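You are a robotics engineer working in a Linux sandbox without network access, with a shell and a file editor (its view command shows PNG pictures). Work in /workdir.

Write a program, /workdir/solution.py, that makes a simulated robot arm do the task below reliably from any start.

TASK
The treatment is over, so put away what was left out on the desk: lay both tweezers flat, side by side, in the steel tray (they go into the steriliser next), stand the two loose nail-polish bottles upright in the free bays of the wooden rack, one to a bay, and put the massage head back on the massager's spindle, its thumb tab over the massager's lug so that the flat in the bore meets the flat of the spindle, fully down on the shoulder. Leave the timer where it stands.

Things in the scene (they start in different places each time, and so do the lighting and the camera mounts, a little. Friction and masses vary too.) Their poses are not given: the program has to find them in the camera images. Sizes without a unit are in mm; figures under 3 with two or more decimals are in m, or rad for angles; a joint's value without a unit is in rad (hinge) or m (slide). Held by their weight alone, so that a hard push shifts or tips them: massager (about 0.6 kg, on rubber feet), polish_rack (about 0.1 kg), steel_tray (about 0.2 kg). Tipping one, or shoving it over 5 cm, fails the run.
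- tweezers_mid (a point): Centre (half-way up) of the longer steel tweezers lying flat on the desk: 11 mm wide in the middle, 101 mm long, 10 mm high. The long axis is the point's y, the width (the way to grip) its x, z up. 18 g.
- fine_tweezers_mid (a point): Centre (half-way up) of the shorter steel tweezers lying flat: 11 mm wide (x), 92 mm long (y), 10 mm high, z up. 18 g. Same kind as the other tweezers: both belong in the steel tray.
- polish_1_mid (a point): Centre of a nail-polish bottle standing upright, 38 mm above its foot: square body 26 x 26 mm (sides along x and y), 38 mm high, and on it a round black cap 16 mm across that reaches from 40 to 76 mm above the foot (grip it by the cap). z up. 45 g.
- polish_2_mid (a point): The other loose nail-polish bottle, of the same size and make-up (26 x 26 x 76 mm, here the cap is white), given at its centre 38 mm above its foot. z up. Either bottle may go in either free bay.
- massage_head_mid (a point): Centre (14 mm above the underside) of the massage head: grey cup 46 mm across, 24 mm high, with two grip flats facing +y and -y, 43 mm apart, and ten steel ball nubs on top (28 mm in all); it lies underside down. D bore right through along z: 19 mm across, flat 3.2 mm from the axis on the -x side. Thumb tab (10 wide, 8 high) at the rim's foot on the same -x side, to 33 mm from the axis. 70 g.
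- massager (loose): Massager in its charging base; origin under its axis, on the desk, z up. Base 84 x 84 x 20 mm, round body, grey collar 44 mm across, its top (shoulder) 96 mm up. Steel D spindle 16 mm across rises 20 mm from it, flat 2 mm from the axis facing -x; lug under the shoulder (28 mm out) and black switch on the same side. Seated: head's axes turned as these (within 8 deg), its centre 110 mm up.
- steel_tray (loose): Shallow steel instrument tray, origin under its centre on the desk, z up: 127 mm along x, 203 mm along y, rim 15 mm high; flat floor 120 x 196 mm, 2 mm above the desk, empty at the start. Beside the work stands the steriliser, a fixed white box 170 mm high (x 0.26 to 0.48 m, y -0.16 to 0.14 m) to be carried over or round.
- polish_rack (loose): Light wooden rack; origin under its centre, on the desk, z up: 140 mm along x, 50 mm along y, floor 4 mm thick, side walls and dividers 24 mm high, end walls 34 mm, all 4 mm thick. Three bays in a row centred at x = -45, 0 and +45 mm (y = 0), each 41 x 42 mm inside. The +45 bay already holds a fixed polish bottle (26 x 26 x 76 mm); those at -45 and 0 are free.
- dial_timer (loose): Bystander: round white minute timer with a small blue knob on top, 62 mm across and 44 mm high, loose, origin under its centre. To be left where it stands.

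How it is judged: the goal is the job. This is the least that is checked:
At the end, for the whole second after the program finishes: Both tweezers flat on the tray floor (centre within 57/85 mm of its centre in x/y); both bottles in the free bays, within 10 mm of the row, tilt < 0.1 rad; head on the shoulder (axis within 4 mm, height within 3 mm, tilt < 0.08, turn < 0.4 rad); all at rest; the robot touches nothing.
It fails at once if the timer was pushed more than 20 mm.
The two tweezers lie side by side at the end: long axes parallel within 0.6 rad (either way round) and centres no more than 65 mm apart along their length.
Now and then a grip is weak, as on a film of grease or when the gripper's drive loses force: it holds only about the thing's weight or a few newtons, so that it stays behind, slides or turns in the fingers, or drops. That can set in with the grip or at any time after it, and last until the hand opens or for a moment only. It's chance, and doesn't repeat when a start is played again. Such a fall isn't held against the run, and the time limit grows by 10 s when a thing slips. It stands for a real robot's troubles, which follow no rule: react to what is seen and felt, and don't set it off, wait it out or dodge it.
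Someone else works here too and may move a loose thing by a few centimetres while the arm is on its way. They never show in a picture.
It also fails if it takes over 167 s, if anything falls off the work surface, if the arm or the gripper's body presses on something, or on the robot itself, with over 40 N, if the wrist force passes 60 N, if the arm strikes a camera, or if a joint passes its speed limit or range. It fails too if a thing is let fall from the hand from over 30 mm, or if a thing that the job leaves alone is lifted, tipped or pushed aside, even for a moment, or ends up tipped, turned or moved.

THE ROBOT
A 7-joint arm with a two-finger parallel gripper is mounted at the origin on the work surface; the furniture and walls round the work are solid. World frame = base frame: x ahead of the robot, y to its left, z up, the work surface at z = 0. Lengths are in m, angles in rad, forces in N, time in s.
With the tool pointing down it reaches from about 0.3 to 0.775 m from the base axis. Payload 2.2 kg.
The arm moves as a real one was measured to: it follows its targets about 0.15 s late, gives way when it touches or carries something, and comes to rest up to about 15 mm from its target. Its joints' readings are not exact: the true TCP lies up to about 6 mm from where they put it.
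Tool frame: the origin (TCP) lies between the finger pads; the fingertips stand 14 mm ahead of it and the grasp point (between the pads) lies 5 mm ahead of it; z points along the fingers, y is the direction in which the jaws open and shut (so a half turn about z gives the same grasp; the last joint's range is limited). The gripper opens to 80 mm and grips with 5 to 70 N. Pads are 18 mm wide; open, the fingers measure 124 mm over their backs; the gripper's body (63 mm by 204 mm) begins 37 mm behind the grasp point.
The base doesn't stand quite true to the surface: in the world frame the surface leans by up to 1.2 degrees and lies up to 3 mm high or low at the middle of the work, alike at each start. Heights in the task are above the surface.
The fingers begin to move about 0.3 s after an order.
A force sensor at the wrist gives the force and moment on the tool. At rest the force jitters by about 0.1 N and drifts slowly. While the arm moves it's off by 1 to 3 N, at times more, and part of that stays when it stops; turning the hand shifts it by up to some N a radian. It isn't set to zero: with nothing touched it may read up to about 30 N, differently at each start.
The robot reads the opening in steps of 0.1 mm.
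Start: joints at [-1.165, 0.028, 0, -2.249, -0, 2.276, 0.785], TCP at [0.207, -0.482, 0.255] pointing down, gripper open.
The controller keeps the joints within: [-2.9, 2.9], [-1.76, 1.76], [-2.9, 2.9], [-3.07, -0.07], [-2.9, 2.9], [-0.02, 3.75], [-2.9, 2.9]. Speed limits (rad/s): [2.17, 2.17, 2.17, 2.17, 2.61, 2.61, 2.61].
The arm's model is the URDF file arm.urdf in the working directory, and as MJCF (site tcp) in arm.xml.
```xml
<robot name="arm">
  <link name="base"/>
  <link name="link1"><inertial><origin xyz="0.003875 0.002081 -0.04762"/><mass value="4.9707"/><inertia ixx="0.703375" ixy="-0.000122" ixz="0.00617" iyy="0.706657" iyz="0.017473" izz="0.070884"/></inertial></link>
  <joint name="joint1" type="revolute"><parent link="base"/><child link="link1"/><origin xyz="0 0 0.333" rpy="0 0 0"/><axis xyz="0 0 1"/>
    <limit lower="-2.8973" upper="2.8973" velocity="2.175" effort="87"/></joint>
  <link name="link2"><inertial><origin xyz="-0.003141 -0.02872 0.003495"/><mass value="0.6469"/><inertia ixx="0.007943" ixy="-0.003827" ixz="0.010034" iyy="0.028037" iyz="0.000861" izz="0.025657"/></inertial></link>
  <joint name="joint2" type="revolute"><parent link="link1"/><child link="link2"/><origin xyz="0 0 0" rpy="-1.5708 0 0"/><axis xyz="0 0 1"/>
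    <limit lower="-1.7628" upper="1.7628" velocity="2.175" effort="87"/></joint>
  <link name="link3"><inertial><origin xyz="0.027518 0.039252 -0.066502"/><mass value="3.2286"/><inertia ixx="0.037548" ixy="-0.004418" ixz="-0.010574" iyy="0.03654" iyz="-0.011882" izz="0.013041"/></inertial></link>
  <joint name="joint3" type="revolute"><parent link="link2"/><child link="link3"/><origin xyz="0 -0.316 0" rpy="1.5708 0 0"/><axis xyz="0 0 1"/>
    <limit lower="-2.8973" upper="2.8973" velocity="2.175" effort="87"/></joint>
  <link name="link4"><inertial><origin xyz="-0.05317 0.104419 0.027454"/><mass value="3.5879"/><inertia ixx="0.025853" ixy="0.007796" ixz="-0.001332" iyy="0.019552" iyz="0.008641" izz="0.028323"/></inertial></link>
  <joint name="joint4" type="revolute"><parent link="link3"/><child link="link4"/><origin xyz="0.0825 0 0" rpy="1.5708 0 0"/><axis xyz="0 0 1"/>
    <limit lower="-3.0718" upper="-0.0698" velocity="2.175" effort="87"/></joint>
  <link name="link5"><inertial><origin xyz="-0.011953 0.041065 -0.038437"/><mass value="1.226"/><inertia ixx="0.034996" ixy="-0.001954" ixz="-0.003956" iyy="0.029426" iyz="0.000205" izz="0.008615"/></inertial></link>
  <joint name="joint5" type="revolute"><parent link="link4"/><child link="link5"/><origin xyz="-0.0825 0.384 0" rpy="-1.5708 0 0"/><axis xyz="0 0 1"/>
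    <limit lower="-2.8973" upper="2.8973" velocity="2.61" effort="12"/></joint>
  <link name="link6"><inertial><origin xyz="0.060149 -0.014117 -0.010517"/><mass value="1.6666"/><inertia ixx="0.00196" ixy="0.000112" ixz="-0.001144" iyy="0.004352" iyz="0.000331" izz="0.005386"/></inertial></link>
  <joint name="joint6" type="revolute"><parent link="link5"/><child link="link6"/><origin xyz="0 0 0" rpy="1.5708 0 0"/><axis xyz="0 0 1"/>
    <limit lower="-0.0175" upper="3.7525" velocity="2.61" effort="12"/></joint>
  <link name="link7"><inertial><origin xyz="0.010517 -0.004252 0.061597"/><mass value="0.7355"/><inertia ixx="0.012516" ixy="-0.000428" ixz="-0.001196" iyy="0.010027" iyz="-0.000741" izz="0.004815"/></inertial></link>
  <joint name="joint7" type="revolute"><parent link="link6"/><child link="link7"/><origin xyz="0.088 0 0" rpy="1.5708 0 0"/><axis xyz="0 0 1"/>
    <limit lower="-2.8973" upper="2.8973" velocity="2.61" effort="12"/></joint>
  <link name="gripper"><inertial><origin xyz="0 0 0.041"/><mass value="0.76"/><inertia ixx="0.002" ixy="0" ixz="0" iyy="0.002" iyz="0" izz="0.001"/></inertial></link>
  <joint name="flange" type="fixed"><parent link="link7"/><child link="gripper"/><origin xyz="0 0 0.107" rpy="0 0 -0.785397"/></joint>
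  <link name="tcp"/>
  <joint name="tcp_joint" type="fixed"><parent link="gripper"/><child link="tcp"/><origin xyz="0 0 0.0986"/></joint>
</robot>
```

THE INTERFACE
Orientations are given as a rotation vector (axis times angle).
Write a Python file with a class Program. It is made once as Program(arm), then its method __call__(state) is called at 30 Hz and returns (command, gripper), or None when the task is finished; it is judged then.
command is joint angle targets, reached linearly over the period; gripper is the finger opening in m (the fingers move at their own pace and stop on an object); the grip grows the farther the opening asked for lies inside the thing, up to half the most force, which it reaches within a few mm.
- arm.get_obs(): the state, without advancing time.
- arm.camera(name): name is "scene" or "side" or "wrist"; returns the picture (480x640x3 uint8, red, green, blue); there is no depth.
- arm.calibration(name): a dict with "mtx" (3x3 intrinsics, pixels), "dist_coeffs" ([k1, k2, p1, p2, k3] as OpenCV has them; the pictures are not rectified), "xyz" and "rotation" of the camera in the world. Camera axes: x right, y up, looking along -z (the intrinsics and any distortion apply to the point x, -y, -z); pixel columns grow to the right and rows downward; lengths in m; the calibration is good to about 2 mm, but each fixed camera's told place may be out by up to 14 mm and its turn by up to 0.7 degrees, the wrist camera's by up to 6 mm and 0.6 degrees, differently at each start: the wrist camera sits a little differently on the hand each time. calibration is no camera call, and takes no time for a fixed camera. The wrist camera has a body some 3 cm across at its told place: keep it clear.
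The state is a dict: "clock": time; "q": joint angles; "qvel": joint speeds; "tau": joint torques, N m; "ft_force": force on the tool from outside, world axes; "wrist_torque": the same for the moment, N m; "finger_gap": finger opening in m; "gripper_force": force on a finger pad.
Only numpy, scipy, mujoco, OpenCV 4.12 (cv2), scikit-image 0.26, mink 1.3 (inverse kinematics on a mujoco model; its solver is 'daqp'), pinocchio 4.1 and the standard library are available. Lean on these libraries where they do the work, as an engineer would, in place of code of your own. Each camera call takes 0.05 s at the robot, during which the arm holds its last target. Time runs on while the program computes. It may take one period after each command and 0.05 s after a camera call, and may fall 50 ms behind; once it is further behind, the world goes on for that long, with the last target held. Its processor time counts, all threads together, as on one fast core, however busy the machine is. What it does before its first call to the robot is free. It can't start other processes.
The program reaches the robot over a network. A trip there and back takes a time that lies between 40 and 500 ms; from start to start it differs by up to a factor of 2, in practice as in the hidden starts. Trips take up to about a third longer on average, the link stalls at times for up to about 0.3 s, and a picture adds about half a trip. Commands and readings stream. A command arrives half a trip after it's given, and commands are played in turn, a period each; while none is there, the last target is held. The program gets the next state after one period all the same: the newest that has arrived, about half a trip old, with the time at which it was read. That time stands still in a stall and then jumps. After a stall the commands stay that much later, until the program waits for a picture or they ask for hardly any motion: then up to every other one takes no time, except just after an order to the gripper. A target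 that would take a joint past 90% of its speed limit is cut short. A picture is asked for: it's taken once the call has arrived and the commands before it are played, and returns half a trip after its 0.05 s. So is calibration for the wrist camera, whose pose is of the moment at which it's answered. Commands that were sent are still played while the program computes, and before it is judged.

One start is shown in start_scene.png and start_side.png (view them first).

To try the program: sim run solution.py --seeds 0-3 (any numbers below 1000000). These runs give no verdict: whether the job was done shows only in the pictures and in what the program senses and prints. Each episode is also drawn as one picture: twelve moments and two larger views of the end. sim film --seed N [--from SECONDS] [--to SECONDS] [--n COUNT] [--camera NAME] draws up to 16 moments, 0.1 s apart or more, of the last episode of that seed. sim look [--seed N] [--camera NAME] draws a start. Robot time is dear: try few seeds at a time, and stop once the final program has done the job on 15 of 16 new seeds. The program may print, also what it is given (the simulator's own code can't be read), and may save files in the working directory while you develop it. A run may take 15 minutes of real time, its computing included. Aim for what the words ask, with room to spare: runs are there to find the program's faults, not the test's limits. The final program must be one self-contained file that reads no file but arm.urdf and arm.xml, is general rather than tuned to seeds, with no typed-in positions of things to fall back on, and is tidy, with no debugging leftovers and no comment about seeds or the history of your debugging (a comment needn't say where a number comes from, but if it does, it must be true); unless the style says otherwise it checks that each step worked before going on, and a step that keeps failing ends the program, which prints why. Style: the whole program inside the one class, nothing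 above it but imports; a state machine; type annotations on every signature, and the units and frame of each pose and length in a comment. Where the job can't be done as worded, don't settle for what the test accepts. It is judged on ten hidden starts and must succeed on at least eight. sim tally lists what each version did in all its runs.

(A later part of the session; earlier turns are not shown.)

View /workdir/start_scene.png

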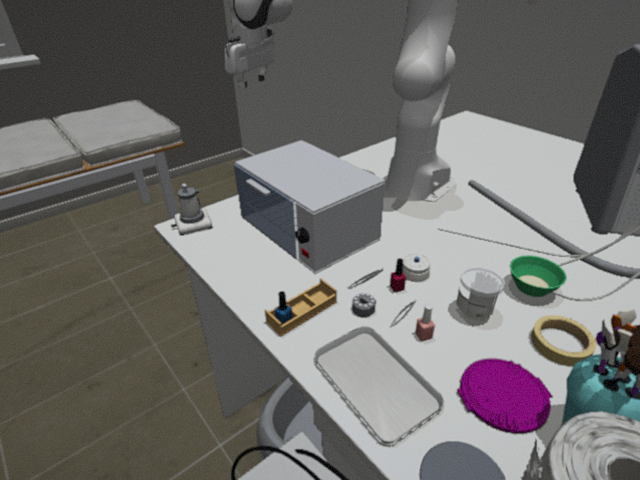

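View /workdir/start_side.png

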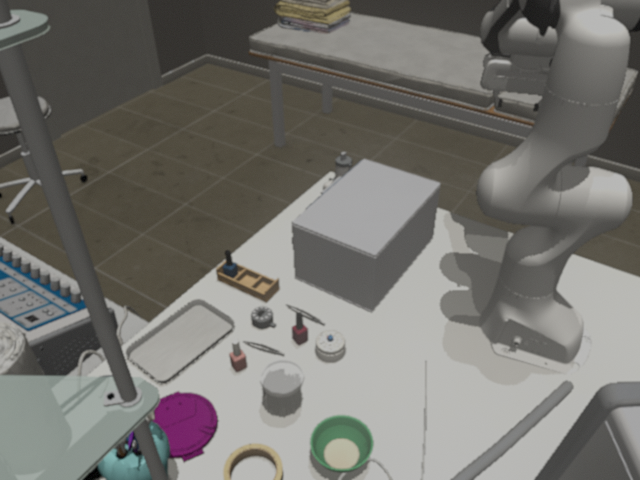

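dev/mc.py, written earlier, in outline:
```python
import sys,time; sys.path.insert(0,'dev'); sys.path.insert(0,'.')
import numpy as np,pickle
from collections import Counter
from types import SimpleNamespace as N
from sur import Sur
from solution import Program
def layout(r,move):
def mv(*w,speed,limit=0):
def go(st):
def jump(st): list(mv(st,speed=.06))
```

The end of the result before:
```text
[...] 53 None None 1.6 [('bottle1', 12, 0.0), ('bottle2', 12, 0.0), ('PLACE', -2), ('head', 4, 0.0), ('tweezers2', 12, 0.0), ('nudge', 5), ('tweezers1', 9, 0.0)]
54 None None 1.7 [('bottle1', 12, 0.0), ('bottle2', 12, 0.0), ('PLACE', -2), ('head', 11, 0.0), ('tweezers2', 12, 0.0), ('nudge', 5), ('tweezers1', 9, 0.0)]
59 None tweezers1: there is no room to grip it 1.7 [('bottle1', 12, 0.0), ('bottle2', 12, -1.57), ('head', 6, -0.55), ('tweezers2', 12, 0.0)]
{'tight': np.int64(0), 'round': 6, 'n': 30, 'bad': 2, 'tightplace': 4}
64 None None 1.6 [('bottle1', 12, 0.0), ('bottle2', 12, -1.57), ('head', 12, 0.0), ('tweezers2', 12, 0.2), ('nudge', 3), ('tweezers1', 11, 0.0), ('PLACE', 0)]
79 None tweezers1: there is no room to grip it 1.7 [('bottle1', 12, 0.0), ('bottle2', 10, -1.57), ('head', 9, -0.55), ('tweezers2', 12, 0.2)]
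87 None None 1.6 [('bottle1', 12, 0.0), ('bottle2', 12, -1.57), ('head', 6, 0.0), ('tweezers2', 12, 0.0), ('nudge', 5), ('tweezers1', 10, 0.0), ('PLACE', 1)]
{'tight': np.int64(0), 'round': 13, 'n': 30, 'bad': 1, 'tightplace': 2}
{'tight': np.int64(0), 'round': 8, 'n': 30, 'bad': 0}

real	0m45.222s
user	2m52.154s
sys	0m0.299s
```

```bash
cd /workdir && cat > dev/mc2.py <<'E'
import sys; sys.path.insert(0,'dev')
from mc import *
names=['hand','cam','tipA','finA','tipB','finB','l5a','l5b','l6a','l6b','l7','load','load2']
def worst(stance,op,ign,load=None):
    j=P.solve(stance); R=P.robot_solids(j,op,load); out=[]
    O=[('fix%d'%i,[f]) for i,f in enumerate(P.fixtures)]+[(t.name,P.solids_of(t.kind,t.pose)) for t in P.things if all(t is not o for o in ign)]
    for n,r in zip(names,R):
        for on,o in O:
            g=P.gap_between([r],o,0.02)
            if g<0.008: out.append((round(float(g)*1000,1),n,on))
    return bool(P.reaches(j,stance)),sorted(out)[:4]
pg=P.plan_goal
def plan_goal():
    st=pg(); 
    w=worst(st,P.WIDTH[P.job.kind]+.012,[P.job])
    if w[1] and w[1][0][0]<2 and P.job.kind!='head': print('   place',P.job.name,st,w)
    return st
P.plan_goal=plan_goal
for k in map(int,sys.argv[2:]):
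    print(k,layout(np.random.default_rng(k),sys.argv[1]=='1')); bad,log=episode(); print(bad,log)
    if bad:
        print({t.name:(*(t.pose[:2,3]*1000).round().tolist(),round(P.yaw_of(t.pose),2)) for t in P.things})
        for P.job in P.things:
            if P.job.kind in P.HOME and not P.job.done:
                g=P.plan_grasp(P.job); print('  ',P.job.name,g.stance,worst(g.stance,g.opening,[P.job]))
                if P.job.kind=='tweezers':
                    n=P.plan_nudge(); print('   start',n.start,worst(n.start,.016,[])); print('   end',n.end,worst(n.end,.016,[P.job],P.pose_of((0.015, -n.aside, -n.end[2]), np.pi / 2)))
E
OMP_NUM_THREADS=1 python dev/mc2.py 0 5 11 12 13 19 25 33 3 22 35 53 54
```

```text
5 None
tweezers1: there is no room to grip it [('bottle1', 12, 0.0), ('bottle2', 12, -1.57), ('head', 11, -0.55), ('tweezers2', 12, 0.0)]
{'tray': (561.0, 421.0, 0.0), 'rack': (536.0, 209.0, -0.1), 'massager': (535.0, -241.0, 0.45), 'timer': (283.0, 255.0, 0.0), 'bottle1': (492.0, 213.0, 1.47), 'bottle2': (536.0, 209.0, 1.47), 'head': (535.0, -241.0, 0.45), 'tweezers1': (400.0, 204.0, 0.09), 'tweezers2': (580.0, 421.0, -1.57)}
   tweezers1 [ 0.4    0.204  0.014 -0.107  0.   ] (True, [(-38.9, 'hand', 'fix0'), (-2.4, 'l6a', 'fix0'), (5.8, 'cam', 'bottle1')])
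   start [0.39  0.178 0.019 1.571 0.   ] (True, [(-5.1, 'l7', 'fix0'), (-4.2, 'hand', 'bottle1'), (1.6, 'l5a', 'fix0'), (2.6, 'l6a', 'fix0')])
   end [0.378 0.245 0.019 1.571 0.   ] (True, [(3.9, 'hand', 'bottle1'), (4.9, 'l6a', 'fix0'), (7.0, 'hand', 'timer')])
11 None
tweezers1: there is no room to grip it [('bottle1', 12, 0.0), ('bottle2', 12, -1.57), ('head', 8, -0.55), ('tweezers2', 12, 0.0)]
{'tray': (548.0, 407.0, 0.02), 'rack': (539.0, 217.0, 0.1), 'massager': (519.0, -240.0, 0.11), 'timer': (280.0, 263.0, 0.0), 'bottle1': (494.0, 212.0, 1.67), 'bottle2': (539.0, 217.0, 1.67), 'head': (519.0, -240.0, 0.11), 'tweezers1': (391.0, 210.0, -0.08), 'tweezers2': (567.0, 408.0, -1.55)}
   tweezers1 [ 0.391  0.21   0.014 -0.076  0.   ] (True, [(-32.3, 'hand', 'fix0'), (-2.4, 'l6a', 'fix0'), (6.2, 'cam', 'bottle1')])
   start [0.391 0.18  0.019 1.571 0.   ] (True, [(-6.2, 'hand', 'bottle1'), (-3.2, 'l7', 'fix0'), (1.6, 'l5a', 'fix0'), (2.6, 'l6a', 'fix0')])
   end [0.379 0.245 0.019 1.571 0.   ] (True, [(4.9, 'l6a', 'fix0'), (5.3, 'hand', 'bottle1'), (7.0, 'hand', 'timer')])
12 None
tweezers1: there is no room to grip it [('bottle1', 12, 0.0), ('bottle2', 10, -1.57), ('head', 6, -0.8), ('tweezers2', 12, 0.0)]
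{'tray': (550.0, 428.0, -0.07), 'rack': (544.0, 206.0, 0.09), 'massager': (549.0, -240.0, 0.32), 'timer': (277.0, 264.0, 0.0), 'bottle1': (500.0, 203.0, 1.66), 'bottle2': (544.0, 206.0, 1.66), 'head': (549.0, -240.0, 0.32), 'tweezers1': (401.0, 215.0, -0.23), 'tweezers2': (569.0, 426.0, -1.65)}
   tweezers1 [0.401 0.215 0.014 2.915 0.   ] (True, [(-29.1, 'hand', 'fix0'), (-2.4, 'l6a', 'fix0')])
   start [0.401 0.181 0.019 1.571 0.   ] (True, [(-11.3, 'hand', 'bottle1'), (-1.7, 'l7', 'fix0'), (2.1, 'l5a', 'fix0'), (2.6, 'l6a', 'fix0')])
   end [0.389 0.245 0.019 1.571 0.   ] (True, [(5.3, 'l6a', 'fix0'), (6.0, 'hand', 'bottle1'), (7.3, 'hand', 'timer')])
13 None
tweezers1: there is no room to grip it [('bottle1', 12, 0.0), ('bottle2', 12, 0.0), ('head', 9, -0.55), ('tweezers2', 12, 0.0)]
{'tray': (562.0, 423.0, 0.07), 'rack': (537.0, 217.0, 0.09), 'massager': (546.0, -242.0, 0.44), 'timer': (280.0, 272.0, 0.0), 'bottle1': (492.0, 213.0, 1.66), 'bottle2': (537.0, 217.0, 0.09), 'head': (546.0, -242.0, 0.44), 'tweezers1': (402.0, 211.0, 0.12), 'tweezers2': (581.0, 425.0, 1.65)}
   tweezers1 [0.402 0.211 0.014 0.123 0.   ] (True, [(-32.6, 'hand', 'fix0'), (-5.4, 'cam', 'bottle1'), (-2.4, 'l6a', 'fix0')])
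   start [0.392 0.177 0.019 1.571 0.   ] (True, [(-6.5, 'l7', 'fix0'), (-2.9, 'hand', 'bottle1'), (1.6, 'l5a', 'fix0'), (2.6, 'l6a', 'fix0')])
   end [0.38  0.245 0.019 1.571 0.   ] (True, [(1.8, 'hand', 'bottle1'), (5.0, 'l6a', 'fix0'), (7.0, 'hand', 'timer')])
19 None
tweezers1: there is no room to grip it [('bottle1', 11, 0.0), ('bottle2', 12, -1.57), ('head', 7, 0.0), ('tweezers2', 12, 0.0)]
{'tray': (553.0, 427.0, -0.05), 'rack': (543.0, 214.0, -0.04), 'massager': (554.0, -233.0, 0.37), 'timer': (285.0, 261.0, 0.0), 'bottle1': (498.0, 216.0, 1.53), 'bottle2': (543.0, 214.0, -1.61), 'head': (554.0, -233.0, 0.37), 'tweezers1': (397.0, 209.0, 0.14), 'tweezers2': (572.0, 426.0, 1.52)}
   tweezers1 [0.397 0.209 0.014 3.086 0.   ] (True, [(-32.2, 'hand', 'fix0'), (-2.4, 'l6a', 'fix0')])
   start [0.397 0.179 0.019 1.571 0.   ] (True, [(-3.6, 'l7', 'fix0'), (-3.3, 'hand', 'bottle1'), (1.7, 'l5a', 'fix0'), (2.6, 'l6a', 'fix0')])
   end [0.385 0.245 0.019 1.571 0.   ] (True, [(3.9, 'hand', 'bottle1'), (5.1, 'l6a', 'fix0'), (7.0, 'hand', 'timer')])
25 None
tweezers1: there is no room to grip it [('bottle1', 12, 0.0), ('bottle2', 12, -1.57), ('head', 11, 0.0), ('tweezers2', 12, 0.0)]
{'tray': (548.0, 385.0, -0.07), 'rack': (535.0, 206.0, -0.08), 'massager': (565.0, -229.0, -0.25), 'timer': (284.0, 276.0, 0.0), 'bottle1': (490.0, 210.0, 1.49), 'bottle2': (535.0, 206.0, -1.65), 'head': (565.0, -229.0, -0.25), 'tweezers1': (394.0, 211.0, 0.0), 'tweezers2': (567.0, 384.0, 1.5)}
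   tweezers1 [0.394 0.211 0.014 0.003 0.   ] (True, [(-29.3, 'hand', 'fix0'), (-5.4, 'cam', 'bottle1'), (-2.4, 'l6a', 'fix0')])
   start [0.384 0.185 0.019 1.571 0.   ] (True, [(-4.0, 'hand', 'bottle1'), (1.8, 'l7', 'fix0'), (2.2, 'l5a', 'fix0'), (2.6, 'l6a', 'fix0')])
   end [0.372 0.245 0.019 1.571 0.   ] (True, [(4.7, 'l6a', 'fix0'), (7.0, 'hand', 'timer')])
33 None
tweezers1: there is no room to grip it [('bottle1', 12, 0.0), ('bottle2', 7, -1.57), ('head', 8, 0.0), ('tweezers2', 12, 0.0)]
{'tray': (554.0, 411.0, 0.1), 'rack': (551.0, 208.0, -0.07), 'massager': (553.0, -233.0, 0.01), 'timer': (279.0, 249.0, 0.0), 'bottle1': (506.0, 211.0, 1.51), 'bottle2': (551.0, 208.0, -1.64), 'head': (553.0, -233.0, 0.01), 'tweezers1': (401.0, 207.0, 0.22), 'tweezers2': (573.0, 412.0, 1.67)}
   tweezers1 [0.41  0.211 0.014 3.566 0.   ] (True, [(-32.6, 'hand', 'fix0'), (-2.4, 'l6a', 'fix0')])
   start [0.401 0.173 0.019 1.571 0.08 ] (True, [(-4.9, 'hand', 'bottle1'), (-1.8, 'l7', 'fix0'), (4.9, 'l5a', 'fix0'), (5.9, 'l6a', 'fix0')])
   end [0.389 0.245 0.019 1.571 0.   ] (True, [(5.3, 'l6a', 'fix0'), (6.8, 'hand', 'bottle1'), (7.0, 'hand', 'timer')])
3 None
   place tweezers1 [0.528 0.394 0.016 1.643 0.   ] (True, [(1.6, 'tipB', 'tweezers2')])
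   place tweezers1 [0.528 0.394 0.016 1.643 0.   ] (True, [(1.6, 'tipB', 'tweezers2')])
None [('bottle1', 12, 0.0), ('bottle2', 12, 0.0), ('tweezers2', 12, 0.0), ('head', 1, -0.8), ('PLACE', 1), ('nudge', 5), ('tweezers1', 10, 0.0), ('PLACE', 2)]
22 None
   place tweezers1 [0.533 0.396 0.016 1.472 0.   ] (True, [(0.1, 'tipB', 'tweezers2')])
   place tweezers1 [0.533 0.396 0.016 1.472 0.   ] (True, [(0.1, 'tipB', 'tweezers2')])
None [('bottle1', 12, 0.0), ('bottle2', 10, -1.57), ('head', 10, 0.0), ('tweezers2', 12, 0.0), ('nudge', 5), ('tweezers1', 9, 0.0), ('PLACE', 0)]
35 None
   place bottle2 [ 0.52  -0.242  0.064  0.068  0.   ] (True, [(1.4, 'hand', 'fix0')])
   place bottle2 [ 0.52  -0.242  0.064  0.068  0.   ] (True, [(1.4, 'hand', 'fix0')])
None [('bottle1', 12, 0.0), ('bottle2', 12, 0.0), ('PLACE', 1), ('head', 11, 0.0), ('tweezers2', 8, 0.0), ('nudge', 5), ('tweezers1', 10, 0.0)]
53 None
   place bottle2 [ 0.52  -0.231  0.064  0.11   0.   ] (True, [(-2.2, 'hand', 'fix0')])
   place bottle2 [ 0.52  -0.231  0.064  0.11   0.   ] (True, [(-2.2, 'hand', 'fix0')])
None [('bottle1', 12, 0.0), ('bottle2', 12, 0.0), ('PLACE', -2), ('head', 4, 0.0), ('tweezers2', 12, 0.0), ('nudge', 5), ('tweezers1', 9, 0.0)]
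54 None
   place bottle2 [ 0.519 -0.235  0.064  0.094  0.   ] (True, [(-1.6, 'hand', 'fix0')])
   place bottle2 [ 0.519 -0.235  0.064  0.094  0.   ] (True, [(-1.6, 'hand', 'fix0')])
None [('bottle1', 12, 0.0), ('bottle2', 12, 0.0), ('PLACE', -2), ('head', 11, 0.0), ('tweezers2', 12, 0.0), ('nudge', 5), ('tweezers1', 9, 0.0)]
```

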